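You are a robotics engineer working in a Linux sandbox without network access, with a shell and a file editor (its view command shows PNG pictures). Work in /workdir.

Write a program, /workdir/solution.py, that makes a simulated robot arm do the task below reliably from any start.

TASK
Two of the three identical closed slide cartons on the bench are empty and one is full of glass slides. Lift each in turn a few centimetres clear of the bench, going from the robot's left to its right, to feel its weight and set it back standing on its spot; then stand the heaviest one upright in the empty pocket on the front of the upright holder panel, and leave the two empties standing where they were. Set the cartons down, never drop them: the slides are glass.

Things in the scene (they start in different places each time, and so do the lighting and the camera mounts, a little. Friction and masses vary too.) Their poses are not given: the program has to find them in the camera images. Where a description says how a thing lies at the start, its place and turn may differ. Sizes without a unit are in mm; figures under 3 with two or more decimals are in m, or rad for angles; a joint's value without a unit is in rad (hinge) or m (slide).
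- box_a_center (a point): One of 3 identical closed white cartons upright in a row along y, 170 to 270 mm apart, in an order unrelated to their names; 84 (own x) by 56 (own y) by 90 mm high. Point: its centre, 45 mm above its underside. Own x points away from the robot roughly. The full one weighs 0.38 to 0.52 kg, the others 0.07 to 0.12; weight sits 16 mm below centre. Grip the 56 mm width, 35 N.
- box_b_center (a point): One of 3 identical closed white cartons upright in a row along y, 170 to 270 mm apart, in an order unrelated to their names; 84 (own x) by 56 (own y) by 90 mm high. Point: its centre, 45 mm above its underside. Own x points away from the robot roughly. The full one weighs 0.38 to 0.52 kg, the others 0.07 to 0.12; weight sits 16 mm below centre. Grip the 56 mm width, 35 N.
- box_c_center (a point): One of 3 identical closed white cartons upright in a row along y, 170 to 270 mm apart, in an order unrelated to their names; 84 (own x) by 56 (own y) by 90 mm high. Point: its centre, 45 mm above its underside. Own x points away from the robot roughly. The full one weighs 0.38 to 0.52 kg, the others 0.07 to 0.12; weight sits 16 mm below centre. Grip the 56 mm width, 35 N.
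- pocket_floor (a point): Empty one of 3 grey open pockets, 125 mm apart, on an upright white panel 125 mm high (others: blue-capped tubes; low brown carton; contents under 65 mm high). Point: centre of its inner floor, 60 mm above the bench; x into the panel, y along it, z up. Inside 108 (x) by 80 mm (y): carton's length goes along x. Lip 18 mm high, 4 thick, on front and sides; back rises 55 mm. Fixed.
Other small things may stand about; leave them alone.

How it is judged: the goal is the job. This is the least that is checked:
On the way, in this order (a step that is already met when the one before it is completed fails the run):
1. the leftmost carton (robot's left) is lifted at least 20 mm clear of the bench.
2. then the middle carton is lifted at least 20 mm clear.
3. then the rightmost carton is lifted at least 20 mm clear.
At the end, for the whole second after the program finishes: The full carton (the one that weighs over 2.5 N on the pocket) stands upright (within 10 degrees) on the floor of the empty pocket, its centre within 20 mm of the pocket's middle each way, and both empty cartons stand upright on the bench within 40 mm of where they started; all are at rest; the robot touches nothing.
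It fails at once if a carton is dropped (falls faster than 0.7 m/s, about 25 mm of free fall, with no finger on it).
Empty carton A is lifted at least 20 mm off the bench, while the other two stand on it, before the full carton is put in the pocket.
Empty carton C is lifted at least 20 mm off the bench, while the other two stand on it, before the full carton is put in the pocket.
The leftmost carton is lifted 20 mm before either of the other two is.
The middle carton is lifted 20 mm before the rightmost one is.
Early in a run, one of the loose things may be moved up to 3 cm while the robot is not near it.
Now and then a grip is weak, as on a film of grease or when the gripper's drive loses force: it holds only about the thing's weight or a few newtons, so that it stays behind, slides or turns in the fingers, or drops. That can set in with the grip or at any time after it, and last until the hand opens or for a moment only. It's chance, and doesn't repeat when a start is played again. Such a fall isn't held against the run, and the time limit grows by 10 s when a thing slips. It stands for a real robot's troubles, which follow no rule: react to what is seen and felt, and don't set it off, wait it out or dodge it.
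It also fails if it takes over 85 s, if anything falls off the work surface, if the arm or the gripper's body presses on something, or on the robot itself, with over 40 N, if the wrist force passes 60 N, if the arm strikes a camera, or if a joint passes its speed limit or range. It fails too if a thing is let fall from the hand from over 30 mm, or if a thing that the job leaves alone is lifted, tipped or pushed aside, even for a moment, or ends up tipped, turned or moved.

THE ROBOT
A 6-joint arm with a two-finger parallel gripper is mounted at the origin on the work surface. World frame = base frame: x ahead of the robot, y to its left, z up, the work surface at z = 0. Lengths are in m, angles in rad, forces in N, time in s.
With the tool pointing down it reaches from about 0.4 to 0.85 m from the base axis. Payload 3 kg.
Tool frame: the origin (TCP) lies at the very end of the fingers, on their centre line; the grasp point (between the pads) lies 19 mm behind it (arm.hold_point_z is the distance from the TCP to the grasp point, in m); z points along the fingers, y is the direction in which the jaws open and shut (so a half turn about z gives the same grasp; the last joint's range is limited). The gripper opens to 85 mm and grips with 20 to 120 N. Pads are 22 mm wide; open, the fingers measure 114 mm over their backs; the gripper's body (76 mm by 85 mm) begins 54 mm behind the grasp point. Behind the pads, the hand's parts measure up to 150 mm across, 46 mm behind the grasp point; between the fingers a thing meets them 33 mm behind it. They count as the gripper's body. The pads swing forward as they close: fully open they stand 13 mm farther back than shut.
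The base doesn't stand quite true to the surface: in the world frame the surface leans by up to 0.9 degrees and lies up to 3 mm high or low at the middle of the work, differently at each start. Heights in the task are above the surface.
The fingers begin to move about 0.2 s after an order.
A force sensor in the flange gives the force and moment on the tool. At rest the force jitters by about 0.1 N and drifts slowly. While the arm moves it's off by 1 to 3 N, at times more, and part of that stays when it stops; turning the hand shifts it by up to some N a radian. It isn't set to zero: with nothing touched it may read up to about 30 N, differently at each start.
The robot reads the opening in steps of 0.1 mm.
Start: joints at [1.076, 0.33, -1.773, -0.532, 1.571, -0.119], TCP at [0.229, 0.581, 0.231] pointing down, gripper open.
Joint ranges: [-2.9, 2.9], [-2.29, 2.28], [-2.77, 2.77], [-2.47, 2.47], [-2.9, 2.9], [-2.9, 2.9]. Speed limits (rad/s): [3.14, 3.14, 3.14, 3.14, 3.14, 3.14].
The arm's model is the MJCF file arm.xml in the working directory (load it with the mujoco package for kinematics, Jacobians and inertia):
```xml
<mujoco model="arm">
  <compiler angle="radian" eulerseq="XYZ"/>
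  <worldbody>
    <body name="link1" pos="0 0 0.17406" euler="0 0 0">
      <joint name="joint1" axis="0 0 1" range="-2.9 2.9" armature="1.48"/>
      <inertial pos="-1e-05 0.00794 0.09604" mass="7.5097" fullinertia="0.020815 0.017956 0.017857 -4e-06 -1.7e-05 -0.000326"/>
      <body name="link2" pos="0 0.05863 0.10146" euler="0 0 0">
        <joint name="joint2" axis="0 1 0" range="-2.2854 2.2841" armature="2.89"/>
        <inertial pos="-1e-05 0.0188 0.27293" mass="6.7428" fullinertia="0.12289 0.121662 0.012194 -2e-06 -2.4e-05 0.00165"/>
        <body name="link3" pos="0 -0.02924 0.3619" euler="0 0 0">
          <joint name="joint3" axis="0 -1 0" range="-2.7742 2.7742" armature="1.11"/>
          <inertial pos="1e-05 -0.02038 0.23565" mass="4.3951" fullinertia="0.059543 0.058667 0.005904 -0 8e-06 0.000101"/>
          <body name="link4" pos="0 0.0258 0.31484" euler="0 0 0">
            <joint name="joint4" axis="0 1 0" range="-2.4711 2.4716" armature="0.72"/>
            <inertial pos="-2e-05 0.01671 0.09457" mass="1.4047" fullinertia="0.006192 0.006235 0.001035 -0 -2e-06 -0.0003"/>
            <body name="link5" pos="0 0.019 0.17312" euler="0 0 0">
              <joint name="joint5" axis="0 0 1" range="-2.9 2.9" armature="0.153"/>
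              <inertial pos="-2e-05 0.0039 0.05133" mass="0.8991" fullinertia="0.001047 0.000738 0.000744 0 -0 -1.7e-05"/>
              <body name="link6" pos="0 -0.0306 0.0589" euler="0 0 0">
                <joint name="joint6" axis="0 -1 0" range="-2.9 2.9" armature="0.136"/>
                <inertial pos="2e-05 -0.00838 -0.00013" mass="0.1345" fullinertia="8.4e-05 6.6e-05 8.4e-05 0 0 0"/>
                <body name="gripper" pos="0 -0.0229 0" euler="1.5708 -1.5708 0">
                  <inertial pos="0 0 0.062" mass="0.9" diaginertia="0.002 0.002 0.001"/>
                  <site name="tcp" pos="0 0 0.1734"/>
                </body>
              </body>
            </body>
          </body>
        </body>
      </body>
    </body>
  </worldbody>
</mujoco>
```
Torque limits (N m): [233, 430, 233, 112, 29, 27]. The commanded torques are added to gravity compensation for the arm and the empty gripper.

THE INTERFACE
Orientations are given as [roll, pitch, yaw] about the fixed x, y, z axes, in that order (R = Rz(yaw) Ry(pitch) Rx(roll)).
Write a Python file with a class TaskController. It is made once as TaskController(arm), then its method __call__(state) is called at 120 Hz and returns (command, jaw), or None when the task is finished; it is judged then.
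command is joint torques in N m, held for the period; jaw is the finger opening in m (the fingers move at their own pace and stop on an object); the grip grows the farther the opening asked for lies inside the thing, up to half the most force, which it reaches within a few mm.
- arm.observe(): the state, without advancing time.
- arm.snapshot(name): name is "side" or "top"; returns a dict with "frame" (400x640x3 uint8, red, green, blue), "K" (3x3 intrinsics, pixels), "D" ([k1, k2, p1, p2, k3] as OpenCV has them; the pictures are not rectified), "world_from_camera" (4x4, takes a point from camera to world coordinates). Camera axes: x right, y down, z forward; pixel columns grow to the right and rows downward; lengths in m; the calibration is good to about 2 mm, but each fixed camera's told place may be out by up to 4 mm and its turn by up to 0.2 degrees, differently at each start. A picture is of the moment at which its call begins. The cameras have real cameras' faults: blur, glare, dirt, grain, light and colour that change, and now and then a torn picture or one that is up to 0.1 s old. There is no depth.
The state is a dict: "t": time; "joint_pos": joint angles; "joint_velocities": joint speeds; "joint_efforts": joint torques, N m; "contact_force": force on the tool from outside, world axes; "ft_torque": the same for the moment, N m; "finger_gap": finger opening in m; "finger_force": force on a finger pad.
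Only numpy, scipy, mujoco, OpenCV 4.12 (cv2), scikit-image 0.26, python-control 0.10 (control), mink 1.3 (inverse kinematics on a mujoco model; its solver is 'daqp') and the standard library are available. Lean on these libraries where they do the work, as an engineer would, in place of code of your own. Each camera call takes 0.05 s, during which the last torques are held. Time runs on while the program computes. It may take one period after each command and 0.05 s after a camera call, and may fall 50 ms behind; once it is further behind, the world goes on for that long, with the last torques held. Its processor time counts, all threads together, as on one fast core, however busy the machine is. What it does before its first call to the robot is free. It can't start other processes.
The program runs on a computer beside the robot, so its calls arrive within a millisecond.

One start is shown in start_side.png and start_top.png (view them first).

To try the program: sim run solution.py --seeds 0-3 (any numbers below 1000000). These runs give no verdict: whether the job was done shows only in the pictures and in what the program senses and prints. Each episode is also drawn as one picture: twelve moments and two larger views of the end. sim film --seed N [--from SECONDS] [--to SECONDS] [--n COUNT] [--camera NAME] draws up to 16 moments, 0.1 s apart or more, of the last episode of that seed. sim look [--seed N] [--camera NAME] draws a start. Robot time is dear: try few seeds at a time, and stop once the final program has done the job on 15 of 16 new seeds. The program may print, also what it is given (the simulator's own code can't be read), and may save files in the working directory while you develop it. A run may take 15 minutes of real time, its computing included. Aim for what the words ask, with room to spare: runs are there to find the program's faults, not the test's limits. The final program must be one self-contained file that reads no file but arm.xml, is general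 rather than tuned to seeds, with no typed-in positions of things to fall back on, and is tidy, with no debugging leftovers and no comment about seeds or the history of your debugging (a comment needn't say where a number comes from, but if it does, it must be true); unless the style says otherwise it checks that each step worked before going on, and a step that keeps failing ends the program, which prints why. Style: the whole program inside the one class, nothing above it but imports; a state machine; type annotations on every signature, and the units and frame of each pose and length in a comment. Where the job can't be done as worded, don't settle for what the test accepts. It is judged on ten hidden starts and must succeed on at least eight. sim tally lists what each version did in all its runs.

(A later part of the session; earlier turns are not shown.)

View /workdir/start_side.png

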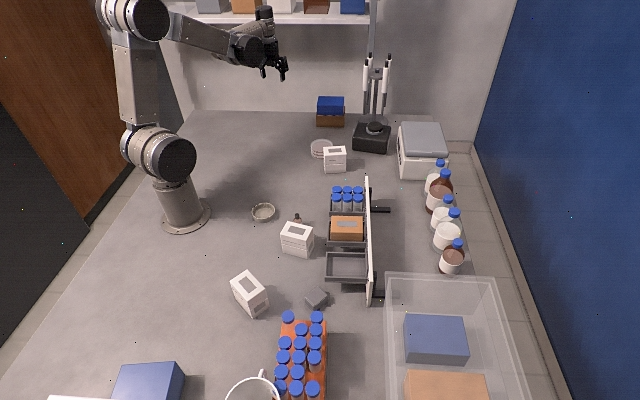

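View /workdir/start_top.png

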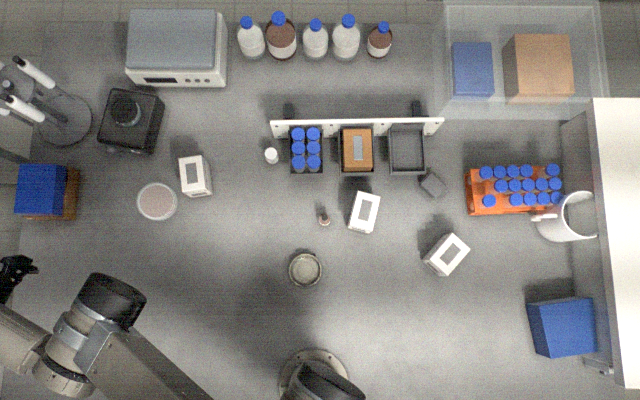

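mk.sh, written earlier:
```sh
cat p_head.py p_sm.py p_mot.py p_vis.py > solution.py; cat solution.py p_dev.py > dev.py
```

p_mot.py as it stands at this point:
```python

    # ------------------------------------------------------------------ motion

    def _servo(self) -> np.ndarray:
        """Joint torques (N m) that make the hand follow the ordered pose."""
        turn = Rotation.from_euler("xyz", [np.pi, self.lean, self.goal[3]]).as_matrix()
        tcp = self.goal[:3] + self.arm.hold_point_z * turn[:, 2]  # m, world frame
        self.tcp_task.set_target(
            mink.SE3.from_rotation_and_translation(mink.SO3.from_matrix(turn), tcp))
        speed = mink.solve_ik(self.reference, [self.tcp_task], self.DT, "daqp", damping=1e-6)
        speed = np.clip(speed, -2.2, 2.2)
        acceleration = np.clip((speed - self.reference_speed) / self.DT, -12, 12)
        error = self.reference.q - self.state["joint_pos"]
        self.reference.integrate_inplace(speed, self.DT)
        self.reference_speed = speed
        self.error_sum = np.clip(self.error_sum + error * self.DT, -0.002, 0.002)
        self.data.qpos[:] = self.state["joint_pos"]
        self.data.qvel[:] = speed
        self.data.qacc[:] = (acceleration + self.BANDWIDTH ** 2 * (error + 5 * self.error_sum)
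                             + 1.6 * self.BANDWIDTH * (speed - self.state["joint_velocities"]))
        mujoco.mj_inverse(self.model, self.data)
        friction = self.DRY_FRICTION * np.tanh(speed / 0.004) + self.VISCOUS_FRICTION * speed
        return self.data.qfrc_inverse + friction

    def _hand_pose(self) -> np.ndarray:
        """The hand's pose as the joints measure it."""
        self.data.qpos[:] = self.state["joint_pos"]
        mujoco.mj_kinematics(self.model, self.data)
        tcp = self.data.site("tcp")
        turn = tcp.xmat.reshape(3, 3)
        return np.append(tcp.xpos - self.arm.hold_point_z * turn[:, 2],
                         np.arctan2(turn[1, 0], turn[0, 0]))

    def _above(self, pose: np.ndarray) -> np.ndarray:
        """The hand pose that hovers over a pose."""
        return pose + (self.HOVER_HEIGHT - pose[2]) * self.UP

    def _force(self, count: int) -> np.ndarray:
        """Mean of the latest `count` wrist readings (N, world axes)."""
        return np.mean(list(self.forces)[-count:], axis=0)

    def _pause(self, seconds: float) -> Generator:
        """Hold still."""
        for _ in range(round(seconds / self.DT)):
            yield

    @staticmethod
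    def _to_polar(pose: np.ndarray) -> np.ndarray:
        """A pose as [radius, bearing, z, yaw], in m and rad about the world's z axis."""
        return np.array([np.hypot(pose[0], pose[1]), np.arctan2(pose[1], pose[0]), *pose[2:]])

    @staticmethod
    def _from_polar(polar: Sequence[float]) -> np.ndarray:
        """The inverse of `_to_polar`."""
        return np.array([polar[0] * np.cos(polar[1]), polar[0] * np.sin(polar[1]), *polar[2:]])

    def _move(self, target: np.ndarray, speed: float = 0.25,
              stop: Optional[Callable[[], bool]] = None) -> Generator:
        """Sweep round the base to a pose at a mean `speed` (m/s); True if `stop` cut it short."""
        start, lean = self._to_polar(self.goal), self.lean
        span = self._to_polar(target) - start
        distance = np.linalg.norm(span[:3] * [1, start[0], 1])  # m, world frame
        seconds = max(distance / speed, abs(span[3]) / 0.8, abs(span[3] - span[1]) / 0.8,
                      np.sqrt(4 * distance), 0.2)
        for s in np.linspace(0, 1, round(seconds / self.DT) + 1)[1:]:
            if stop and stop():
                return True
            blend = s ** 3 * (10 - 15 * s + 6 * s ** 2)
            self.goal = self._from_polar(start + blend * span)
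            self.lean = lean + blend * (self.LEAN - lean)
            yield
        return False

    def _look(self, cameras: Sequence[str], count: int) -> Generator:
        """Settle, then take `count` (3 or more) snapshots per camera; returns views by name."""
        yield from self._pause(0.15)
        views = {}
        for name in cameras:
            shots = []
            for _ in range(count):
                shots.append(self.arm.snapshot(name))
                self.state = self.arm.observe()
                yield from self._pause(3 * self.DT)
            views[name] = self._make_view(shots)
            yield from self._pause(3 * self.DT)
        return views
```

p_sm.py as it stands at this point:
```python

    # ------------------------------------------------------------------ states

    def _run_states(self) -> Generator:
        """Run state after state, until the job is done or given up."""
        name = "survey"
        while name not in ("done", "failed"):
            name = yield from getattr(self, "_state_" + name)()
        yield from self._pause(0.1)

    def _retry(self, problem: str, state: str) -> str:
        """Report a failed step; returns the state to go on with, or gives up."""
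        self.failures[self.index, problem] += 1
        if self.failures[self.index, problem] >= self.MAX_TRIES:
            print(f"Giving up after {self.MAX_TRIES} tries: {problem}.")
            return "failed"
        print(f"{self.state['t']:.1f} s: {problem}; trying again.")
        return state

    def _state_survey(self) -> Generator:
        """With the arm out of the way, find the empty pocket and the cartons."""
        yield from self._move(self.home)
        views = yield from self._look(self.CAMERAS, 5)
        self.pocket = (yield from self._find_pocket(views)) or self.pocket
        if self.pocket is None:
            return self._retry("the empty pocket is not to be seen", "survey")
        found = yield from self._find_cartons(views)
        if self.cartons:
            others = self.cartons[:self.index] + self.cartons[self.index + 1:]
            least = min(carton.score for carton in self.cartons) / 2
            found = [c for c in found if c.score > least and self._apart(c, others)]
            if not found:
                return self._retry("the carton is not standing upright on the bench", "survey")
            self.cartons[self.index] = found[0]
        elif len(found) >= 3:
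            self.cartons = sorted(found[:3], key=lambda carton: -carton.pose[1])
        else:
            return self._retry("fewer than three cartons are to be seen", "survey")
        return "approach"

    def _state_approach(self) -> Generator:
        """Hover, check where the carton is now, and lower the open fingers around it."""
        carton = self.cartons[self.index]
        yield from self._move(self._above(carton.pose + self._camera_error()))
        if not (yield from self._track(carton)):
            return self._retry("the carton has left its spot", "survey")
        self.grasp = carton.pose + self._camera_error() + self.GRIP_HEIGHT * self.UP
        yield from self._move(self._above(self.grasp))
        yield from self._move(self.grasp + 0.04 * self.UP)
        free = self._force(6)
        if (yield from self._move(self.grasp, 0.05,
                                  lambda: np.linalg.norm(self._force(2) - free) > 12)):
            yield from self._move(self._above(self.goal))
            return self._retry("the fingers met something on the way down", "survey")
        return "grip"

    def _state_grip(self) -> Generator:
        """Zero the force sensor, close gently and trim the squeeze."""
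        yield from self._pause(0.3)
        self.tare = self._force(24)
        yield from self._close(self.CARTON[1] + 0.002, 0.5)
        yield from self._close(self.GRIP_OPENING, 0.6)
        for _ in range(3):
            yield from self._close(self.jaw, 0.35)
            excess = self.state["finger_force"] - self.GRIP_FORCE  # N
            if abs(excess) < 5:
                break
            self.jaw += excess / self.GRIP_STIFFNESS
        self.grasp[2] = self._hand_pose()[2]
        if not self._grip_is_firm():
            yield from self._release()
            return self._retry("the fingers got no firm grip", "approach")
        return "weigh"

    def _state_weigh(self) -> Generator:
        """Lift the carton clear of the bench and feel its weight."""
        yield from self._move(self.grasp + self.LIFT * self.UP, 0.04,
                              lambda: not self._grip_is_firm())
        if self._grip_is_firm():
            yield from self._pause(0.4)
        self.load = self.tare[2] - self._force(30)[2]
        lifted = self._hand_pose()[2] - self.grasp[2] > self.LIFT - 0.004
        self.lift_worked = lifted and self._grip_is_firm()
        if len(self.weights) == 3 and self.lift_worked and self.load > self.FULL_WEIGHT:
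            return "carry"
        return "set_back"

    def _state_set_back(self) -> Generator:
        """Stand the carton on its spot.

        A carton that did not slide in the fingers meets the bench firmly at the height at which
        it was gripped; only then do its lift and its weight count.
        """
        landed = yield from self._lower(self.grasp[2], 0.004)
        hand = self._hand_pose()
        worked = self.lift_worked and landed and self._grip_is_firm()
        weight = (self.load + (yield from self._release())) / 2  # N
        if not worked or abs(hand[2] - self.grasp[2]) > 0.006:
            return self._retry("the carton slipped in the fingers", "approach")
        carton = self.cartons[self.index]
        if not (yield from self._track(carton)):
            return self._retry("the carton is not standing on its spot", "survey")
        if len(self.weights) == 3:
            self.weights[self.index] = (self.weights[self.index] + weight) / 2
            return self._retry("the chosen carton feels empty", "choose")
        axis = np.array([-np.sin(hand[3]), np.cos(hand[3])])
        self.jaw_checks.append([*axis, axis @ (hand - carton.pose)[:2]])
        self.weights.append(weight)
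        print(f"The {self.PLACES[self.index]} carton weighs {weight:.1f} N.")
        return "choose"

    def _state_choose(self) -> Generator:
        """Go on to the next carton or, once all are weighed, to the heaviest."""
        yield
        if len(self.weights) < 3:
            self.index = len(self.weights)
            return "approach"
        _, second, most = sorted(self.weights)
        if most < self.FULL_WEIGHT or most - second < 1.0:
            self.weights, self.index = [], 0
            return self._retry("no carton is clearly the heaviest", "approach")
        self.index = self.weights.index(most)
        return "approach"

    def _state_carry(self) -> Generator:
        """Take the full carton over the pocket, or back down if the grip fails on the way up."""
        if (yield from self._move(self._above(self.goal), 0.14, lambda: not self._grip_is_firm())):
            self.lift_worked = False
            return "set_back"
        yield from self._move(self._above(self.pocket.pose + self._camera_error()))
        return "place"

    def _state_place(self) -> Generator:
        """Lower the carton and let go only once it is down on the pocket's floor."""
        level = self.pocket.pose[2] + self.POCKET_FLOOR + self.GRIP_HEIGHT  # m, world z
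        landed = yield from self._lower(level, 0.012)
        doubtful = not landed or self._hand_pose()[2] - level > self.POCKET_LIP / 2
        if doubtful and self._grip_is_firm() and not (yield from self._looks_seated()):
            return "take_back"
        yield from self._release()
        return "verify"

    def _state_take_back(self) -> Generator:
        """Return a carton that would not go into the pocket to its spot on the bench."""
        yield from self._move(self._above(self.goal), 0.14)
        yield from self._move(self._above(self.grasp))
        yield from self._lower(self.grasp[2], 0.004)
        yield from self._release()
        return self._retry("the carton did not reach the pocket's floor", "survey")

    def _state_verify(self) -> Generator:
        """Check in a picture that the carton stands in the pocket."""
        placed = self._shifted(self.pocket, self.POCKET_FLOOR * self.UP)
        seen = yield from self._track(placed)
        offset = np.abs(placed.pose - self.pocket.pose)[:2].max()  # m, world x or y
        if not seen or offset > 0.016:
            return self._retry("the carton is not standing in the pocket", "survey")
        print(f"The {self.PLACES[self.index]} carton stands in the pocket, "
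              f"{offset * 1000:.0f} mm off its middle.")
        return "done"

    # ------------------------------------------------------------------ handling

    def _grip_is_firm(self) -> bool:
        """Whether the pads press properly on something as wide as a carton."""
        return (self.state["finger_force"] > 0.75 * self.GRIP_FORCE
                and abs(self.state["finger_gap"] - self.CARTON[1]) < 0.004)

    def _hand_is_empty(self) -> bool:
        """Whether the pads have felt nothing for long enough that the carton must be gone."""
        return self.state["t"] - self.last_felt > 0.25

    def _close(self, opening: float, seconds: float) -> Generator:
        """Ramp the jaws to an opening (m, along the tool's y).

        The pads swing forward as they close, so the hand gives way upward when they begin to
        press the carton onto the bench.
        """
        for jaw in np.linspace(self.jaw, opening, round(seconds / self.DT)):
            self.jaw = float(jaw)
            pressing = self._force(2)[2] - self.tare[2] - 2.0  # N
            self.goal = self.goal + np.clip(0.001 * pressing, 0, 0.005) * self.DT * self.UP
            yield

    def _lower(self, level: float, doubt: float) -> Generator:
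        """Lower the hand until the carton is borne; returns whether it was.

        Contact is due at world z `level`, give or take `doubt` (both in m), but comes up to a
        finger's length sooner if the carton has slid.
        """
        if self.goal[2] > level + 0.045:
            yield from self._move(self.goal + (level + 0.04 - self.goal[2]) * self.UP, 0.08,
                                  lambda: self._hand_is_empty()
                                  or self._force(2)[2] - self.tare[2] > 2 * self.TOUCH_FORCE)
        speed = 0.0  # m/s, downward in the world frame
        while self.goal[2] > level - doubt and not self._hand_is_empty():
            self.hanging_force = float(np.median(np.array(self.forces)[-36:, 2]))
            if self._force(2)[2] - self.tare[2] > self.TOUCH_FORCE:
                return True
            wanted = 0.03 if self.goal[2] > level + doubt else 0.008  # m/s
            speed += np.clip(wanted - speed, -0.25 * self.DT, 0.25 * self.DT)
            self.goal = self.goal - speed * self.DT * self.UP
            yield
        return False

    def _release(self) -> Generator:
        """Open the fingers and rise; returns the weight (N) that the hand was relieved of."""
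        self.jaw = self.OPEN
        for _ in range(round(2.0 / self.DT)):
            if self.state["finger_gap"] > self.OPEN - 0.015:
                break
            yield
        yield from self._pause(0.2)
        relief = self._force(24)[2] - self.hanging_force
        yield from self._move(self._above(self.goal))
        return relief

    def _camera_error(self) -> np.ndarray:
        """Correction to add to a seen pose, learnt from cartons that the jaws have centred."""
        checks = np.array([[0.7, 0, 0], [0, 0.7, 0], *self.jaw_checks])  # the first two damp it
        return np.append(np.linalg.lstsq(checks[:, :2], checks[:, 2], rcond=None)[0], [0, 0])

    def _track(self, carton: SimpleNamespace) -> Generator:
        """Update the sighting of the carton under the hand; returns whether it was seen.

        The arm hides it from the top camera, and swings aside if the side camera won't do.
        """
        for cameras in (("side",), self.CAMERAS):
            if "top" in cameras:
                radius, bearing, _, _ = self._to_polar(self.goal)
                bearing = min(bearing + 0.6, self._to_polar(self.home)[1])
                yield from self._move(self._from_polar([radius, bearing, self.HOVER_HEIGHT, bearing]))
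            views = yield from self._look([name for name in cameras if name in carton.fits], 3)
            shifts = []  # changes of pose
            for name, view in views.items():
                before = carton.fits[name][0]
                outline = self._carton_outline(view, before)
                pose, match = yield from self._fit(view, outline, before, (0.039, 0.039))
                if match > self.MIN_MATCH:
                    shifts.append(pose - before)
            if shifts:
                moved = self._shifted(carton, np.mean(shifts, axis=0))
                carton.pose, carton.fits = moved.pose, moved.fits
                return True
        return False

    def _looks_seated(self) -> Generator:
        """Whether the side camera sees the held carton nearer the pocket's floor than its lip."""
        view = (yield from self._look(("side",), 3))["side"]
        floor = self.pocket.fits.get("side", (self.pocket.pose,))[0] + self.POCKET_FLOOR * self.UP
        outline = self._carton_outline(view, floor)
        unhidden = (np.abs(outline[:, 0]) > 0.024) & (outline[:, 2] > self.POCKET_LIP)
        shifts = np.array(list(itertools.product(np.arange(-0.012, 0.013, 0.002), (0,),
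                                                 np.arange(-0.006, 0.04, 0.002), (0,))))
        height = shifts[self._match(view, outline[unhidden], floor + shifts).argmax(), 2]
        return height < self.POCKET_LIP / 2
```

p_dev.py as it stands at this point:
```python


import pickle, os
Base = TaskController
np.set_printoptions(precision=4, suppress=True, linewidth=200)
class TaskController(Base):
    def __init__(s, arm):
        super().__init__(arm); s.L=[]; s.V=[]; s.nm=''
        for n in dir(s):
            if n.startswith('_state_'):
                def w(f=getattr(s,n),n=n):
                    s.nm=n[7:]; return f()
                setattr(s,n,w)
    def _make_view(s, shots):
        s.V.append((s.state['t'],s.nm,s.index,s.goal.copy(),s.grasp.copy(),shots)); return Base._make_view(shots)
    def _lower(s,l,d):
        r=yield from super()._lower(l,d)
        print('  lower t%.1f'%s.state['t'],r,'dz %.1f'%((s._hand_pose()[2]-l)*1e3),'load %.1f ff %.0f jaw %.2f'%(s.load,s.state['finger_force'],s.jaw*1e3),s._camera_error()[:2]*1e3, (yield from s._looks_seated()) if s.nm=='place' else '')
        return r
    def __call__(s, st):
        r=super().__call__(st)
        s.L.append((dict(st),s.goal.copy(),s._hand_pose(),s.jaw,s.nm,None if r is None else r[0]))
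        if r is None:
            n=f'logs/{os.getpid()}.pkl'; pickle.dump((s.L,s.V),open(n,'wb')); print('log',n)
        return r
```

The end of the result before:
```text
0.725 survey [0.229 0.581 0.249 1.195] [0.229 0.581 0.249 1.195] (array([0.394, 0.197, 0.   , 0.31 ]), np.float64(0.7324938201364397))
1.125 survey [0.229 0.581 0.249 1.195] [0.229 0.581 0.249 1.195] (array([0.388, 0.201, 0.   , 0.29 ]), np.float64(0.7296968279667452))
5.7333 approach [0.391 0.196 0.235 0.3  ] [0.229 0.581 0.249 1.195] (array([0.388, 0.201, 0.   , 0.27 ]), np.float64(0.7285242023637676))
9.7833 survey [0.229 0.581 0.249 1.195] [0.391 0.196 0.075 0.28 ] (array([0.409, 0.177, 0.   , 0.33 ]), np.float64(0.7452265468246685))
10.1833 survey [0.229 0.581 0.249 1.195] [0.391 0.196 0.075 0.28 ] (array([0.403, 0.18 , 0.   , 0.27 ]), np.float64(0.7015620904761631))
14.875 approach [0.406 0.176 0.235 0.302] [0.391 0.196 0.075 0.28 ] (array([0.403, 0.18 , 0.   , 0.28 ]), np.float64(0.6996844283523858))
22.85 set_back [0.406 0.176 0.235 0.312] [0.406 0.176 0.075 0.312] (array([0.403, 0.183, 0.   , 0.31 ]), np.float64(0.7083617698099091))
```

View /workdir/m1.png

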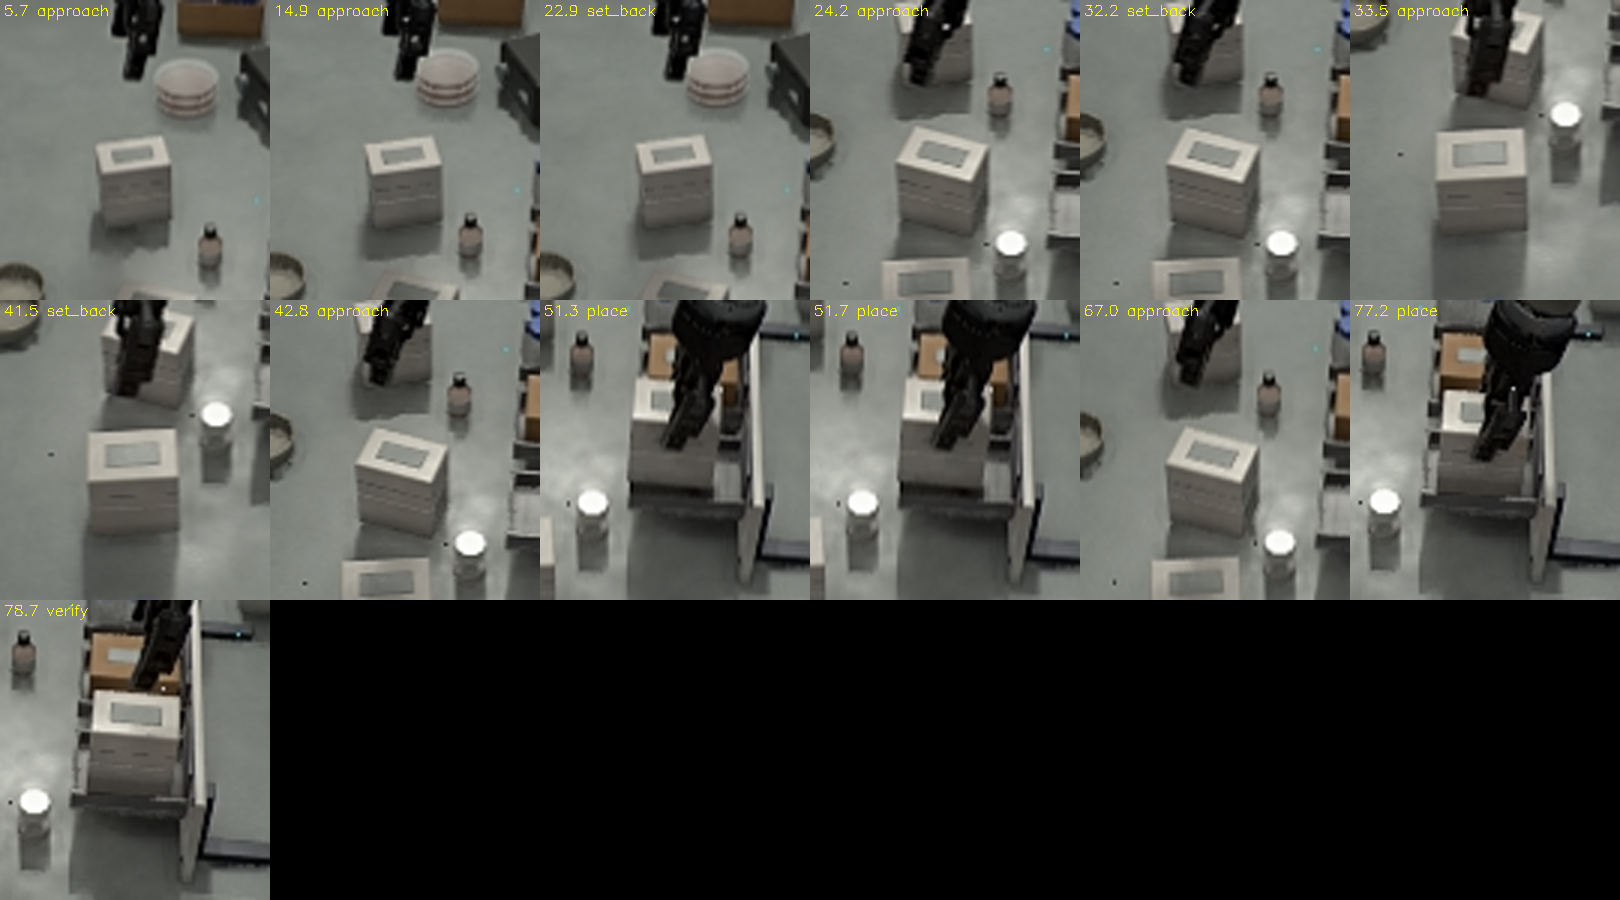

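```bash
cd /workdir; python - <<'E'
def sub(f,*ps):
    s=open(f).read()
    for a,b in ps:
        assert a in s,a
        s=s.replace(a,b)
    open(f,'w').write(s)
sub('p_mot.py',("""        seconds = max(distance / speed, abs(span[3]) / 0.8, abs(span[3] - span[1]) / 0.8,
                      np.sqrt(4 * distance), 0.2)""","""        seconds = max(distance / speed, np.sqrt(4 * distance), abs(span[3]) / 0.8,
                      abs(span[3] - span[1]) / 0.8, abs(self.LEAN - lean) / 0.3, 0.2)"""))
sub('p_sm.py',("""        yield from self._move(self.grasp + 0.04 * self.UP)
        free = self._force(6)
        if (yield from self._move(self.grasp, 0.05,
                                  lambda: np.linalg.norm(self._force(2) - free) > 12)):
            yield from self._move(self._above(self.goal))
            return self._retry("the fingers met something on the way down", "survey")
        return "grip"
""","""        yield from self._move(self.grasp + 0.05 * self.UP)
        moved = yield from self._has_moved(carton)
        free = self._force(6)  # N, world axes
        if moved or (yield from self._move(self.grasp, 0.04,
                                           lambda: np.linalg.norm(self._force(2) - free) > 10)):
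            yield from self._move(self._above(self.goal))
            return self._retry("the carton has moved" if moved else "the fingers met something",
                               "approach")
        return "grip"
"""),
("    def _looks_seated",'''    def _has_moved(self, carton: SimpleNamespace) -> Generator:
        """Whether a carton, half hidden by the fingers, fits clearly better somewhere else."""
        if "side" not in carton.fits:
            return False
        view = (yield from self._look(("side",), 3))["side"]
        before = carton.fits["side"][0]
        outline = self._carton_outline(view, before)
        pose, match = yield from self._fit(view, outline, before, self.TRACK_REACH)
        return (np.linalg.norm((pose - before)[:2]) > 0.006
                and match > self._match(view, outline, before[None])[0] + 0.1)

    def _looks_seated'''),("(0.039, 0.039)","self.TRACK_REACH"))
sub('p_head.py',("    MIN_MATCH","    TRACK_REACH = (0.039, 0.039)  # m, world x and y: search around a carton's last pose\n    MIN_MATCH"))
sub('p_dev.py',("    def __call__","""    def _fit(s,v,o,g,r):
        p,m=yield from super()._fit(v,o,g,r)
        if s.nm=='approach' and s.goal[2]<.15: print('  near %.1f'%s.state['t'],(p-g)[:2]*1e3,'%.2f %.2f'%(m,s._match(v,o,g[None])[0]))
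        return p,m
    def __call__"""),(", (yield from s._looks_seated()) if s.nm=='place' else ''",""),("s.V.append(","s.nm=='survey' and s.V[2:] or s.V.append("))
E
sh mk.sh; cp dev.py f5.py; cat >> f5.py <<'E'
D=TaskController
class TaskController(D):
    done=None
    def _track(s,c):
        r=yield from super()._track(c)
        s.done=s.done or set()
        if s.nm=='approach' and s.index not in s.done:
            s.done.add(s.index); m=s._shifted(c,np.array([[.012,-.02,0,0],[-.005,.015,0,0],[-.02,-.018,0,0]][s.index])); c.pose,c.fits=m.pose,m.fits
        return r
E
sim run f5.py --seeds 5,10,13,19 | grep -v -e drawn -e lower
```

```text
seed 5: ran (59.78 s, 0.2 s of it while the program computed)
  peaks (forces smoothed over 0.04 s; joint_speed as a share of its limit): {'wrist_N': 15.92, 'joint_speed': 0.45}
  printed:
      near 7.5 [-13.   20.5] 0.43 0.03
    8.2 s: the carton has moved; trying again.
      near 10.2 [ 2. -1.] 0.45 0.44
    The left carton weighs 4.7 N.
      near 20.7 [  6. -13.] 0.52 0.19
    21.4 s: the carton has moved; trying again.
      near 23.4 [ 1.  -0.5] 0.54 0.52
    The middle carton weighs 1.4 N.
      near 33.5 [20. 20.] 0.47 -0.03
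    34.2 s: the carton has moved; trying again.
      near 36.2 [0. 2.] 0.51 0.49
    The right carton weighs 1.1 N.
      near 47.2 [3.5 0. ] 0.44 0.43
    The left carton stands in the pocket, 3 mm off its middle.
    log logs/30880.pkl
seed 10: ran (59.24 s, 0.21 s of it while the program computed)
  peaks (forces smoothed over 0.04 s; joint_speed as a share of its limit): {'wrist_N': 15.76, 'joint_speed': 0.47}
  printed:
      near 7.5 [-15.   16.5] 0.58 0.01
    8.2 s: the carton has moved; trying again.
      near 10.3 [1.  0.5] 0.67 0.67
    The left carton weighs 1.3 N.
      near 21.3 [  5.  -15.5] 0.61 0.07
    22.0 s: the carton has moved; trying again.
      near 23.9 [ 0. -1.] 0.54 0.53
    The middle carton weighs 4.9 N.
      near 34.1 [20.5 17. ] 0.59 -0.03
    34.8 s: the carton has moved; trying again.
      near 36.8 [0.5 0. ] 0.55 0.55
    The right carton weighs 1.1 N.
      near 47.0 [-0.5 -2. ] 0.55 0.53
    The middle carton stands in the pocket, 2 mm off its middle.
    log logs/30881.pkl
seed 13: ran (56.19 s, 0.24 s of it while the program computed)
  peaks (forces smoothed over 0.04 s; joint_speed as a share of its limit): {'wrist_N': 14.81, 'joint_speed': 0.5}
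  printed:
      near 7.7 [2. 0.] 0.59 0.57
    The left carton weighs 1.1 N.
      near 18.0 [  5.5 -15.5] 0.50 0.13
    18.6 s: the carton has moved; trying again.
      near 20.6 [ 0.  -2.5] 0.47 0.43
    The middle carton weighs 5.4 N.
      near 30.9 [20.5 18.5] 0.42 0.14
    31.5 s: the carton has moved; trying again.
      near 33.5 [ 1.  -2.5] 0.49 0.47
    The right carton weighs 0.9 N.
      near 43.6 [ 0.  -2.5] 0.49 0.43
    The middle carton stands in the pocket, 1 mm off its middle.
    log logs/30884.pkl
seed 19: ran (67.78 s, 0.2 s of it while the program computed)
  peaks (forces smoothed over 0.04 s; joint_speed as a share of its limit): {'wrist_N': 16.08, 'joint_speed': 0.51}
  printed:
      near 7.4 [-12.5  22. ] 0.55 0.17
    8.1 s: the carton has moved; trying again.
      near 10.1 [ 0.5 -0.5] 0.62 0.62
    17.7 s: the carton slipped in the fingers; trying again.
      near 19.6 [ 0.5 -0.5] 0.64 0.64
    The left carton weighs 1.1 N.
      near 30.4 [  5. -16.] 0.64 0.04
    31.1 s: the carton has moved; trying again.
      near 33.1 [ 0.  -4.5] 0.49 0.49
    The middle carton weighs 1.4 N.
      near 43.4 [16.5 19.5] 0.56 -0.15
    44.1 s: the carton has moved; trying again.
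      near 46.1 [ 0.5 -6. ] 0.51 0.47
    The right carton weighs 4.7 N.
      near 55.6 [ 0.5 -0.5] 0.45 0.45
    The right carton stands in the pocket, 4 mm off its middle.
    log logs/30886.pkl
4 run
```

```bash
cd /workdir; sed -i 's/(pose - before)\[:2\]) > 0.006/(pose - before)[:2]) > 0.009/; s/before\[None\])\[0\] + 0.1)/before[None])[0] + 0.15)/' p_sm.py; sh mk.sh; cat solution.py; awk 'length>100{print FILENAME":"FNR}' solution.py
```

```text
import itertools
from collections import Counter, deque
from types import SimpleNamespace
from typing import Any, Callable, Generator, Optional, Sequence

import cv2
import mink
import mujoco
import numpy as np
from scipy.spatial.transform import Rotation
from skimage.feature import peak_local_max


class TaskController:
    """Weighs three cartons from left to right and stands the heaviest in the empty pocket.

    A state machine: each `_state_*` method is a generator that yields once per control period
    and returns the name of the next state.

    A "pose" is [x, y, z, yaw] in m and rad, in the world frame. A thing's pose is that of the
    middle of its underside; the hand's pose is that of the grasp point between the pads. The
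    holder's own frame lies on the bench under the middle pocket, with x into the panel.

    A "sighting" holds a thing's pose, each camera's own fit (pose, match) and an overall score.
    """

    # The scene
    CARTON = np.array([0.084, 0.056, 0.090])  # m, along the carton's own x, y, z
    LABEL = (0.046, 0.025)  # m, grey label on the lid, along the carton's own x, y
    PANEL_TOP = (0.010, 0.420)  # m, top edge of the panel, along the holder's x, y
    PANEL_CENTRE = (0.063, 0.0, 0.125)  # m, holder frame: middle of that edge
    POCKET_RIM = (0.116, 0.088)  # m, outside of a pocket, along the holder's x, y
    POCKET_PITCH = 0.125  # m, along the holder's y
    POCKET_FLOOR = 0.060  # m above the bench
    POCKET_LIP = 0.018  # m above the pocket's floor
    CONTENTS_TOP = 0.118  # m above the bench: tube caps and brown carton, roughly

    # Vision
    CAMERAS = ("top", "side")
    SEARCH_AREA = ((0.25, 0.85), (-0.58, 0.58))  # m, world x and y ranges
    MAP_STEP = 0.0025  # m (world x and y) per pixel in plan views of that area
    TRACK_REACH = (0.039, 0.039)  # m, world x and y: search around a carton's last pose
    MIN_MATCH = 0.5  # least outline match that counts as a sighting

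    # Handling
    UP = np.array([0.0, 0.0, 1.0, 0.0])  # change of a pose per m of world z
    LEAN = np.radians(13)  # rad about the jaws' axis: carries the wrist over tall glassware
    GRIP_HEIGHT = 0.072  # m, grasp point above the carton's underside
    HOVER_HEIGHT = 0.235  # m, world z of the grasp point between jobs
    LIFT = 0.035  # m, world z: rise for weighing
    OPEN = 0.085  # m, finger opening along the tool's y
    GRIP_FORCE = 35.0  # N
    GRIP_OPENING = 0.05495  # m, first opening ordered for a grip, along the tool's y
    GRIP_STIFFNESS = 50e3  # N of grip per m of opening ordered
    TOUCH_FORCE = 6.0  # N, upward on the hand: the carton is down
    FULL_WEIGHT = 2.4  # N, about midway between an empty carton and the full one
    PLACES = ("left", "middle", "right")
    MAX_TRIES = 4  # per step

    # Servo
    DT = 1 / 120  # s
    BANDWIDTH = 28.0  # rad/s
    DRY_FRICTION = np.array([14.5, 26.0, 14.5, 7.0, 1.4, 1.2])  # N m per joint
    VISCOUS_FRICTION = np.array([7.9, 14.5, 7.6, 3.4, 0.8, 0.56])  # N m s/rad per joint

    def __init__(self, arm: Any) -> None:
        cv2.setNumThreads(1)
        self.arm = arm
        self.model = mujoco.MjModel.from_xml_path("arm.xml")
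        self.model.opt.gravity[:] = 0  # the robot adds gravity compensation itself
        self.data = mujoco.MjData(self.model)
        self.reference = mink.Configuration(self.model)
        self.tcp_task = mink.FrameTask("tcp", "site", position_cost=1.0, orientation_cost=0.3)
        self.state = arm.observe()
        self.reference.update(np.array(self.state["joint_pos"]))
        self.reference_speed = np.zeros(6)  # rad/s
        self.error_sum = np.zeros(6)  # rad s
        self.goal = self._hand_pose()  # pose ordered for the hand
        self.home = self.goal.copy()  # hand pose that leaves both cameras a clear view
        self.lean = 0.0  # rad about the jaws' axis, as ordered
        self.jaw = self.OPEN  # m, opening ordered, along the tool's y
        self.forces: deque = deque(maxlen=60)  # N, world axes: the latest wrist readings
        self.cartons: list[SimpleNamespace] = []  # sightings, from left to right
        self.pocket: Optional[SimpleNamespace] = None  # sighting of the empty pocket
        self.holder: Optional[np.ndarray] = None  # pose of the holder
        self.weights: list[float] = []  # N, from left to right
        self.index = 0  # the carton being handled
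        self.grasp = self.goal.copy()  # hand pose at which that carton was gripped
        self.tare = np.zeros(3)  # N, world axes: wrist reading with an empty hand
        self.load = 0.0  # N, weight felt at the top of the lift
        self.hanging_force = 0.0  # N, world z: wrist reading just before touching down
        self.lift_worked = False
        self.last_felt = 0.0  # s, when the pads last felt something
        self.jaw_checks: list[list[float]] = []  # jaw axis (world x, y), camera error on it (m)
        self.failures: Counter = Counter()
        self.machine = self._run_states()

    def __call__(self, state: dict) -> Optional[tuple[np.ndarray, float]]:
        self.state = state
        self.forces.append(np.array(state["contact_force"]))
        if state["finger_force"] > 0.2:
            self.last_felt = state["t"]
        try:
            next(self.machine)
        except StopIteration:
            return None
        return self._servo(), self.jaw

    # ------------------------------------------------------------------ states

    def _run_states(self) -> Generator:
        """Run state after state, until the job is done or given up."""
        name = "survey"
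        while name not in ("done", "failed"):
            name = yield from getattr(self, "_state_" + name)()
        yield from self._pause(0.1)

    def _retry(self, problem: str, state: str) -> str:
        """Report a failed step; returns the state to go on with, or gives up."""
        self.failures[self.index, problem] += 1
        if self.failures[self.index, problem] >= self.MAX_TRIES:
            print(f"Giving up after {self.MAX_TRIES} tries: {problem}.")
            return "failed"
        print(f"{self.state['t']:.1f} s: {problem}; trying again.")
        return state

    def _state_survey(self) -> Generator:
        """With the arm out of the way, find the empty pocket and the cartons."""
        yield from self._move(self.home)
        views = yield from self._look(self.CAMERAS, 5)
        self.pocket = (yield from self._find_pocket(views)) or self.pocket
        if self.pocket is None:
            return self._retry("the empty pocket is not to be seen", "survey")
        found = yield from self._find_cartons(views)
        if self.cartons:
            others = self.cartons[:self.index] + self.cartons[self.index + 1:]
            least = min(carton.score for carton in self.cartons) / 2
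            found = [c for c in found if c.score > least and self._apart(c, others)]
            if not found:
                return self._retry("the carton is not standing upright on the bench", "survey")
            self.cartons[self.index] = found[0]
        elif len(found) >= 3:
            self.cartons = sorted(found[:3], key=lambda carton: -carton.pose[1])
        else:
            return self._retry("fewer than three cartons are to be seen", "survey")
        return "approach"

    def _state_approach(self) -> Generator:
        """Hover, check where the carton is now, and lower the open fingers around it."""
        carton = self.cartons[self.index]
        yield from self._move(self._above(carton.pose + self._camera_error()))
        if not (yield from self._track(carton)):
            return self._retry("the carton has left its spot", "survey")
        self.grasp = carton.pose + self._camera_error() + self.GRIP_HEIGHT * self.UP
        yield from self._move(self._above(self.grasp))
        yield from self._move(self.grasp + 0.05 * self.UP)
        moved = yield from self._has_moved(carton)
        free = self._force(6)  # N, world axes
        if moved or (yield from self._move(self.grasp, 0.04,
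                                           lambda: np.linalg.norm(self._force(2) - free) > 10)):
            yield from self._move(self._above(self.goal))
            return self._retry("the carton has moved" if moved else "the fingers met something",
                               "approach")
        return "grip"

    def _state_grip(self) -> Generator:
        """Zero the force sensor, close gently and trim the squeeze."""
        yield from self._pause(0.3)
        self.tare = self._force(24)
        yield from self._close(self.CARTON[1] + 0.002, 0.5)
        yield from self._close(self.GRIP_OPENING, 0.6)
        for _ in range(3):
            yield from self._close(self.jaw, 0.35)
            excess = self.state["finger_force"] - self.GRIP_FORCE  # N
            if abs(excess) < 5:
                break
            self.jaw += excess / self.GRIP_STIFFNESS
        self.grasp[2] = self._hand_pose()[2]
        if not self._grip_is_firm():
            yield from self._release()
            return self._retry("the fingers got no firm grip", "approach")
        return "weigh"

    def _state_weigh(self) -> Generator:
        """Lift the carton clear of the bench and feel its weight."""
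        yield from self._move(self.grasp + self.LIFT * self.UP, 0.04,
                              lambda: not self._grip_is_firm())
        if self._grip_is_firm():
            yield from self._pause(0.4)
        self.load = self.tare[2] - self._force(30)[2]
        lifted = self._hand_pose()[2] - self.grasp[2] > self.LIFT - 0.004
        self.lift_worked = lifted and self._grip_is_firm()
        if len(self.weights) == 3 and self.lift_worked and self.load > self.FULL_WEIGHT:
            return "carry"
        return "set_back"

    def _state_set_back(self) -> Generator:
        """Stand the carton on its spot.

        A carton that did not slide in the fingers meets the bench firmly at the height at which
        it was gripped; only then do its lift and its weight count.
        """
        landed = yield from self._lower(self.grasp[2], 0.004)
        hand = self._hand_pose()
        worked = self.lift_worked and landed and self._grip_is_firm()
        weight = (self.load + (yield from self._release())) / 2  # N
        if not worked or abs(hand[2] - self.grasp[2]) > 0.006:
            return self._retry("the carton slipped in the fingers", "approach")
        carton = self.cartons[self.index]
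        if not (yield from self._track(carton)):
            return self._retry("the carton is not standing on its spot", "survey")
        if len(self.weights) == 3:
            self.weights[self.index] = (self.weights[self.index] + weight) / 2
            return self._retry("the chosen carton feels empty", "choose")
        axis = np.array([-np.sin(hand[3]), np.cos(hand[3])])
        self.jaw_checks.append([*axis, axis @ (hand - carton.pose)[:2]])
        self.weights.append(weight)
        print(f"The {self.PLACES[self.index]} carton weighs {weight:.1f} N.")
        return "choose"

    def _state_choose(self) -> Generator:
        """Go on to the next carton or, once all are weighed, to the heaviest."""
        yield
        if len(self.weights) < 3:
            self.index = len(self.weights)
            return "approach"
        _, second, most = sorted(self.weights)
        if most < self.FULL_WEIGHT or most - second < 1.0:
            self.weights, self.index = [], 0
            return self._retry("no carton is clearly the heaviest", "approach")
        self.index = self.weights.index(most)
        return "approach"

    def _state_carry(self) -> Generator:
        """Take the full carton over the pocket, or back down if the grip fails on the way up."""
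        if (yield from self._move(self._above(self.goal), 0.14, lambda: not self._grip_is_firm())):
            self.lift_worked = False
            return "set_back"
        yield from self._move(self._above(self.pocket.pose + self._camera_error()))
        return "place"

    def _state_place(self) -> Generator:
        """Lower the carton and let go only once it is down on the pocket's floor."""
        level = self.pocket.pose[2] + self.POCKET_FLOOR + self.GRIP_HEIGHT  # m, world z
        landed = yield from self._lower(level, 0.012)
        doubtful = not landed or self._hand_pose()[2] - level > self.POCKET_LIP / 2
        if doubtful and self._grip_is_firm() and not (yield from self._looks_seated()):
            return "take_back"
        yield from self._release()
        return "verify"

    def _state_take_back(self) -> Generator:
        """Return a carton that would not go into the pocket to its spot on the bench."""
        yield from self._move(self._above(self.goal), 0.14)
        yield from self._move(self._above(self.grasp))
        yield from self._lower(self.grasp[2], 0.004)
        yield from self._release()
        return self._retry("the carton did not reach the pocket's floor", "survey")

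    def _state_verify(self) -> Generator:
        """Check in a picture that the carton stands in the pocket."""
        placed = self._shifted(self.pocket, self.POCKET_FLOOR * self.UP)
        seen = yield from self._track(placed)
        offset = np.abs(placed.pose - self.pocket.pose)[:2].max()  # m, world x or y
        if not seen or offset > 0.016:
            return self._retry("the carton is not standing in the pocket", "survey")
        print(f"The {self.PLACES[self.index]} carton stands in the pocket, "
              f"{offset * 1000:.0f} mm off its middle.")
        return "done"

    # ------------------------------------------------------------------ handling

    def _grip_is_firm(self) -> bool:
        """Whether the pads press properly on something as wide as a carton."""
        return (self.state["finger_force"] > 0.75 * self.GRIP_FORCE
                and abs(self.state["finger_gap"] - self.CARTON[1]) < 0.004)

    def _hand_is_empty(self) -> bool:
        """Whether the pads have felt nothing for long enough that the carton must be gone."""
        return self.state["t"] - self.last_felt > 0.25

    def _close(self, opening: float, seconds: float) -> Generator:
        """Ramp the jaws to an opening (m, along the tool's y).

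        The pads swing forward as they close, so the hand gives way upward when they begin to
        press the carton onto the bench.
        """
        for jaw in np.linspace(self.jaw, opening, round(seconds / self.DT)):
            self.jaw = float(jaw)
            pressing = self._force(2)[2] - self.tare[2] - 2.0  # N
            self.goal = self.goal + np.clip(0.001 * pressing, 0, 0.005) * self.DT * self.UP
            yield

    def _lower(self, level: float, doubt: float) -> Generator:
        """Lower the hand until the carton is borne; returns whether it was.

        Contact is due at world z `level`, give or take `doubt` (both in m), but comes up to a
        finger's length sooner if the carton has slid.
        """
        if self.goal[2] > level + 0.045:
< truncated lines 301-445 >
...tart + blend * span)
            self.lean = lean + blend * (self.LEAN - lean)
            yield
        return False

    def _look(self, cameras: Sequence[str], count: int) -> Generator:
        """Settle, then take `count` (3 or more) snapshots per camera; returns views by name."""
        yield from self._pause(0.15)
        views = {}
        for name in cameras:
            shots = []
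            for _ in range(count):
                shots.append(self.arm.snapshot(name))
                self.state = self.arm.observe()
                yield from self._pause(3 * self.DT)
            views[name] = self._make_view(shots)
            yield from self._pause(3 * self.DT)
        return views

    # ------------------------------------------------------------------ pictures

    @staticmethod
    def _make_view(shots: list[dict]) -> SimpleNamespace:
        """Merge one camera's snapshots into an undistorted picture and its edge field."""
        frames = np.array([shot["frame"] for shot in shots])
        inner = frames.sum(0, dtype=np.uint16) - frames.max(0) - frames.min(0)
        shot = shots[0]
        rgb = cv2.undistort(inner.astype(np.float32) / (len(shots) - 2), shot["K"], shot["D"])
        grey = cv2.GaussianBlur(cv2.cvtColor(rgb, cv2.COLOR_RGB2GRAY), (0, 0), 0.7)
        pose = np.asarray(shot["world_from_camera"])
        return SimpleNamespace(
            rgb=rgb,
            grey=grey,
            edges=TaskController._edge_field(grey),
            eye=pose[:3, 3],  # m, world frame
            projection=shot["K"] @ np.linalg.inv(pose)[:3],  # world (m) to pixels
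        )

    @staticmethod
    def _edge_field(grey: np.ndarray) -> np.ndarray:
        """Brightness gradient, scaled so that any clear edge has a length near 1."""
        gx = cv2.Sobel(grey, cv2.CV_32F, 1, 0, scale=0.125)
        gy = cv2.Sobel(grey, cv2.CV_32F, 0, 1, scale=0.125)
        scale = cv2.magnitude(gx, gy) + 0.03 * cv2.blur(grey, (21, 21)) + 0.5
        return cv2.merge([gx / scale, gy / scale])

    @staticmethod
    def _project(view: SimpleNamespace, points: np.ndarray) -> np.ndarray:
        """Pixels of points (m, world frame)."""
        pixels = points @ view.projection[:, :3].T + view.projection[:, 3]
        return pixels[..., :2] / pixels[..., 2:]

    def _plan_view(self, view: SimpleNamespace, image: np.ndarray, z: float) -> np.ndarray:
        """Resample a picture on the plane at world height z (m); columns run along x."""
        (x0, x1), (y0, y1) = self.SEARCH_AREA
        step = self.MAP_STEP
        plane = np.array([[step, 0, x0], [0, step, y0], [0, 0, z], [0, 0, 1]])
        size = (round((x1 - x0) / step), round((y1 - y0) / step))
        return cv2.warpPerspective(image, view.projection @ plane, size,
                                   flags=cv2.INTER_LINEAR | cv2.WARP_INVERSE_MAP,
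                                   borderMode=cv2.BORDER_REPLICATE)

    # ------------------------------------------------------------------ outline fitting
    # An outline has a row per edge sample, in its thing's own frame: point (m), unit
    # tangent, and 1 if the left of the tangent, seen from above, is the brighter side
    # (0 if either side may be).

    @staticmethod
    def _edge(start: Sequence[float], end: Sequence[float], signed: bool) -> np.ndarray:
        """Outline of the straight edge between two points (m, own frame)."""
        span = np.subtract(end, start)
        length = np.linalg.norm(span)
        count = int(np.clip(length / 0.006, 4, 24))
        points = start + np.outer((np.arange(count) + 1) / (count + 1), span)
        return np.hstack([points, np.tile([*span / length, signed], (count, 1))])

    @staticmethod
    def _corners(centre: Sequence[float], size: Sequence[float]) -> np.ndarray:
        """Corners of a level rectangle (m, own frame), anticlockwise, the first repeated."""
        signs = np.array([[1, 1, 0], [-1, 1, 0], [-1, -1, 0], [1, -1, 0], [1, 1, 0]])
        return centre + signs * [size[0] / 2, size[1] / 2, 0]

    def _chain(self, corners: np.ndarray, signed: bool) -> np.ndarray:
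        """Outline through a run of corners (m, own frame)."""
        return np.vstack([self._edge(a, b, signed) for a, b in zip(corners, corners[1:])])

    def _lid_outline(self) -> np.ndarray:
        """The white lid and the darker label on it."""
        centre = (0, 0, self.CARTON[2])
        return np.vstack([self._chain(self._corners(centre, self.CARTON), True),
                          self._chain(self._corners(centre, self.LABEL)[::-1], True),
                          self._chain(self._corners(centre, self.LABEL)[::-1], True)])

    def _carton_outline(self, view: SimpleNamespace, pose: np.ndarray) -> np.ndarray:
        """The lid and the side faces that a carton at this pose turns to the camera."""
        eye = Rotation.from_euler("z", -pose[3]).apply(view.eye - pose[:3])
        base = self._corners((0, 0, 0), self.CARTON)
        facing = [(a + b) @ (eye - (a + b) / 2) > 0 for a, b in zip(base, base[1:])]
        parts = [self._lid_outline()]
        for i in range(4):
            if facing[i]:
                parts.append(self._edge(base[i], base[i + 1], False))
            if facing[i] != facing[i - 1]:
                parts.append(self._edge(base[i], base[i] + [0, 0, self.CARTON[2]], False)[::2])
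        return np.vstack(parts)

    def _panel_outline(self) -> np.ndarray:
        """The panel's white top edge, its short ends counted several times."""
        top = self._corners(self.PANEL_CENTRE, self.PANEL_TOP)
        ends = [self._edge(top[0], top[1], True), self._edge(top[2], top[3], True)]
        return np.vstack([self._chain(top, True), *ends, *ends])

    def _holder_outline(self) -> np.ndarray:
        """The panel's top edge and the rims of the three pockets."""
        parts = [self._panel_outline()]
        for slot in (-1, 0, 1):
            centre = (0, slot * self.POCKET_PITCH, self.POCKET_FLOOR + self.POCKET_LIP)
            parts.append(self._chain(self._corners(centre, self.POCKET_RIM)[:4], False)[::3])
        return np.vstack(parts)

    def _match(self, view: SimpleNamespace, outline: np.ndarray, poses: np.ndarray) -> np.ndarray:
        """How well (up to 1) the outline lies on the picture's edges at each pose."""
        turns = Rotation.from_euler("z", poses[:, 3:]).as_matrix().transpose(0, 2, 1)
        points = outline[:, :3] @ turns + poses[:, None, :3]
        pixels = self._project(view, points)
        along = self._project(view, points + 1e-3 * outline[:, 3:6] @ turns) - pixels
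        field = cv2.remap(view.edges, pixels.astype(np.float32), None, cv2.INTER_LINEAR)
        across = field[..., 0] * along[..., 1] - field[..., 1] * along[..., 0]
        across /= np.hypot(along[..., 0], along[..., 1])
        return np.where(outline[:, 6] > 0, across, np.abs(across)).mean(1)

    def _fit(self, view: SimpleNamespace, outline: np.ndarray, guess: np.ndarray,
             reach: tuple[float, float]) -> Generator:
        """Best pose and match in one picture within `reach` (m, world x and y) of a guess."""
        xs, ys = (np.arange(-r, r + 1e-6, 0.003) for r in reach)
        poses = guess + np.array(list(itertools.product(xs, ys, (0,), (0,))))
        pose = poses[self._match(view, outline[::2], poses).argmax()]
        yield
        radius = np.linalg.norm(outline[:, :2], axis=1).max()  # m, own frame
        moves = np.array(list(itertools.product((0, -1, 1), (0, -1, 1), (0,), (0, -1, 1))))
        for step in (0.004, 0.002, 0.001, 0.0005):  # m, world frame
            for _ in range(5):
                poses = pose + moves * [step, step, 0, step / radius]
                scores = self._match(view, outline, poses)
                pose = poses[scores.argmax()]
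                if scores.argmax() == 0:
                    break
        yield
        return pose, scores.max()

    def _triangulate(self, views: dict, fits: dict, height: float) -> np.ndarray:
        """Join the cameras' fits of a feature that stands `height` m above a thing's base.

        Each fit fixes a line of sight; the bench's nominal level is a further, loose, measure.
        """
        normal = np.diag([0.0, 0.0, 0.4])
        total = normal @ [0, 0, height]
        weights = [score ** 2 for _, score in fits.values()]
        for (name, (pose, _)), weight in zip(fits.items(), weights):
            point = pose[:3] + [0, 0, height]
            ray = (point - views[name].eye) / np.linalg.norm(point - views[name].eye)
            sideways = (np.eye(3) - np.outer(ray, ray)) * weight / max(weights)
            normal += sideways
            total += sideways @ point
        yaw = np.average([pose[3] for pose, _ in fits.values()], weights=weights)
        return np.append(np.linalg.solve(normal, total) - [0, 0, height], yaw)

    def _sighting(self, views: dict, fits: dict, height: float) -> Optional[SimpleNamespace]:
        """A thing's pose, good fits and overall score; None if no camera's fit is good."""
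        good = {name: fit for name, fit in fits.items() if fit[1] > self.MIN_MATCH}
        if not good:
            return None
        return SimpleNamespace(pose=self._triangulate(views, good, height), fits=good,
                               score=sum(score ** 4 for _, score in good.values()))

    @staticmethod
    def _shifted(sighting: SimpleNamespace, shift: np.ndarray) -> SimpleNamespace:
        """A copy of a sighting, with a change of pose added."""
        fits = {name: (pose + shift, match) for name, (pose, match) in sighting.fits.items()}
        return SimpleNamespace(pose=sighting.pose + shift, fits=fits, score=sighting.score)

    # ------------------------------------------------------------------ finding things

    def _candidates(self, view: SimpleNamespace, outline: np.ndarray, yaws: np.ndarray) -> Generator:
        """Rough poses at which a level outline best fits one picture, over the whole area."""
        field = self._edge_field(self._plan_view(view, view.grey, outline[0, 2]))
        best = np.zeros(field.shape[:2], np.float32)
        best_yaw = np.zeros_like(best)
        for yaw in yaws:
            yield from self._pause(2 * self.DT)
            turn = Rotation.from_euler("z", yaw)
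            cells = np.rint(turn.apply(outline[:, :3])[:, 1::-1] / self.MAP_STEP).astype(int)
            half = np.abs(cells).max(0)
            brighter = np.cross([0, 0, 1], turn.apply(outline[:, 3:6]))[:, :2]
            kernel = np.zeros((*2 * half + 1, 2), np.float32)
            np.add.at(kernel, tuple((cells + half).T), brighter)
            response = np.pad(cv2.matchTemplate(field, kernel, cv2.TM_CCORR), half[:, None])
            best_yaw[response > best] = yaw
            best = np.maximum(best, response)
        corner = np.array(self.SEARCH_AREA)[:, 0]  # m, world x and y
        peaks = peak_local_max(best, min_distance=16, num_peaks=6, threshold_rel=0.4)
        return [np.array([*corner + self.MAP_STEP * peak[::-1], 0.0, best_yaw[tuple(peak)]])
                for peak in peaks]

    def _see_carton(self, views: dict, guess: np.ndarray, reach: float) -> Generator:
        """Sighting of a carton within `reach` m (world x and y) of a guessed pose, or None."""
        fits = {}
        for name, view in views.items():
            outline = self._carton_outline(view, guess)
            fits[name] = yield from self._fit(view, outline, guess, (reach, reach))
        return self._sighting(views, fits, self.CARTON[2])

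    def _find_cartons(self, views: dict) -> Generator:
        """Sightings of upright cartons on the bench, the best first."""
        found = []
        yaws = np.radians(np.arange(-84, 90, 12))
        for view in views.values():
            for guess in (yield from self._candidates(view, self._lid_outline(), yaws)):
                found.append((yield from self._see_carton(views, guess, 0.015)))
        cartons = []
        for carton in sorted(filter(None, found), key=lambda c: -c.score):
            if self._apart(carton, cartons) and not self._on_holder(carton.pose):
                cartons.append(carton)
        return cartons

    def _apart(self, carton: SimpleNamespace, others: list[SimpleNamespace]) -> bool:
        """Whether a sighting is too far from all the others to be of the same carton."""
        return all(np.linalg.norm((carton.pose - other.pose)[:2]) > self.CARTON[1]
                   for other in others)

    def _on_holder(self, pose: np.ndarray) -> bool:
        """Whether a pose lies within the holder's footprint."""
        x, y, _ = Rotation.from_euler("z", -self.holder[3]).apply((pose - self.holder)[:3])
        return x > -self.POCKET_RIM[0] / 2 and abs(y) < self.POCKET_PITCH + self.POCKET_RIM[1] / 2

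    def _warmth(self, view: SimpleNamespace, pocket: np.ndarray) -> float:
        """Colour of what fills the pocket at this pose: above 0 is brownish, below bluish."""
        grid = itertools.product(np.linspace(-0.04, 0.04, 15), np.linspace(-0.028, 0.028, 11),
                                 (self.CONTENTS_TOP,))  # m, pocket's own frame
        points = Rotation.from_euler("z", pocket[3]).apply(list(grid)) + pocket[:3]
        pixels = self._project(view, points[None]).astype(np.float32)
        red, green, blue = cv2.remap(view.rgb, pixels, None, cv2.INTER_LINEAR)[0].mean(0)
        return float((red - blue) / (red + green + blue + 1))

    def _slot_pose(self, holder: np.ndarray, slot: int) -> np.ndarray:
        """Pose of the bench point under the centre of pocket -1 (right), 0 or 1 (left)."""
        return holder + slot * self.POCKET_PITCH * np.array([-np.sin(holder[3]), np.cos(holder[3]), 0, 0])

    def _find_pocket(self, views: dict) -> Generator:
        """Sighting of the pocket that holds nothing blue and nothing brown, or None."""
        found = []
        outline = self._holder_outline()
        yaws = np.radians(np.arange(-21, 22, 1.5))
        for finder in views.values():
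            for guess in (yield from self._candidates(finder, self._panel_outline(), yaws)):
                fits = {}
                for name, view in views.items():
                    fits[name] = yield from self._fit(view, outline, guess, (0.012, 0.045))
                found.append(self._sighting(views, fits, self.CONTENTS_TOP))
        for holder in sorted(filter(None, found), key=lambda h: -h.score):
            (blue, _), (grey, empty), (brown, _) = sorted(
                (sum(self._warmth(v, self._slot_pose(holder.pose, slot)) for v in views.values()), slot)
                for slot in (-1, 0, 1))
            if min(grey - blue, brown - grey) > 0.05:
                self.holder = holder.pose
                fits = {name: (self._slot_pose(pose, empty), score)
                        for name, (pose, score) in holder.fits.items()}
                return self._sighting(views, fits, self.CONTENTS_TOP)
        return None
solution.py:341
solution.py:628
solution.py:691
solution.py:706
```

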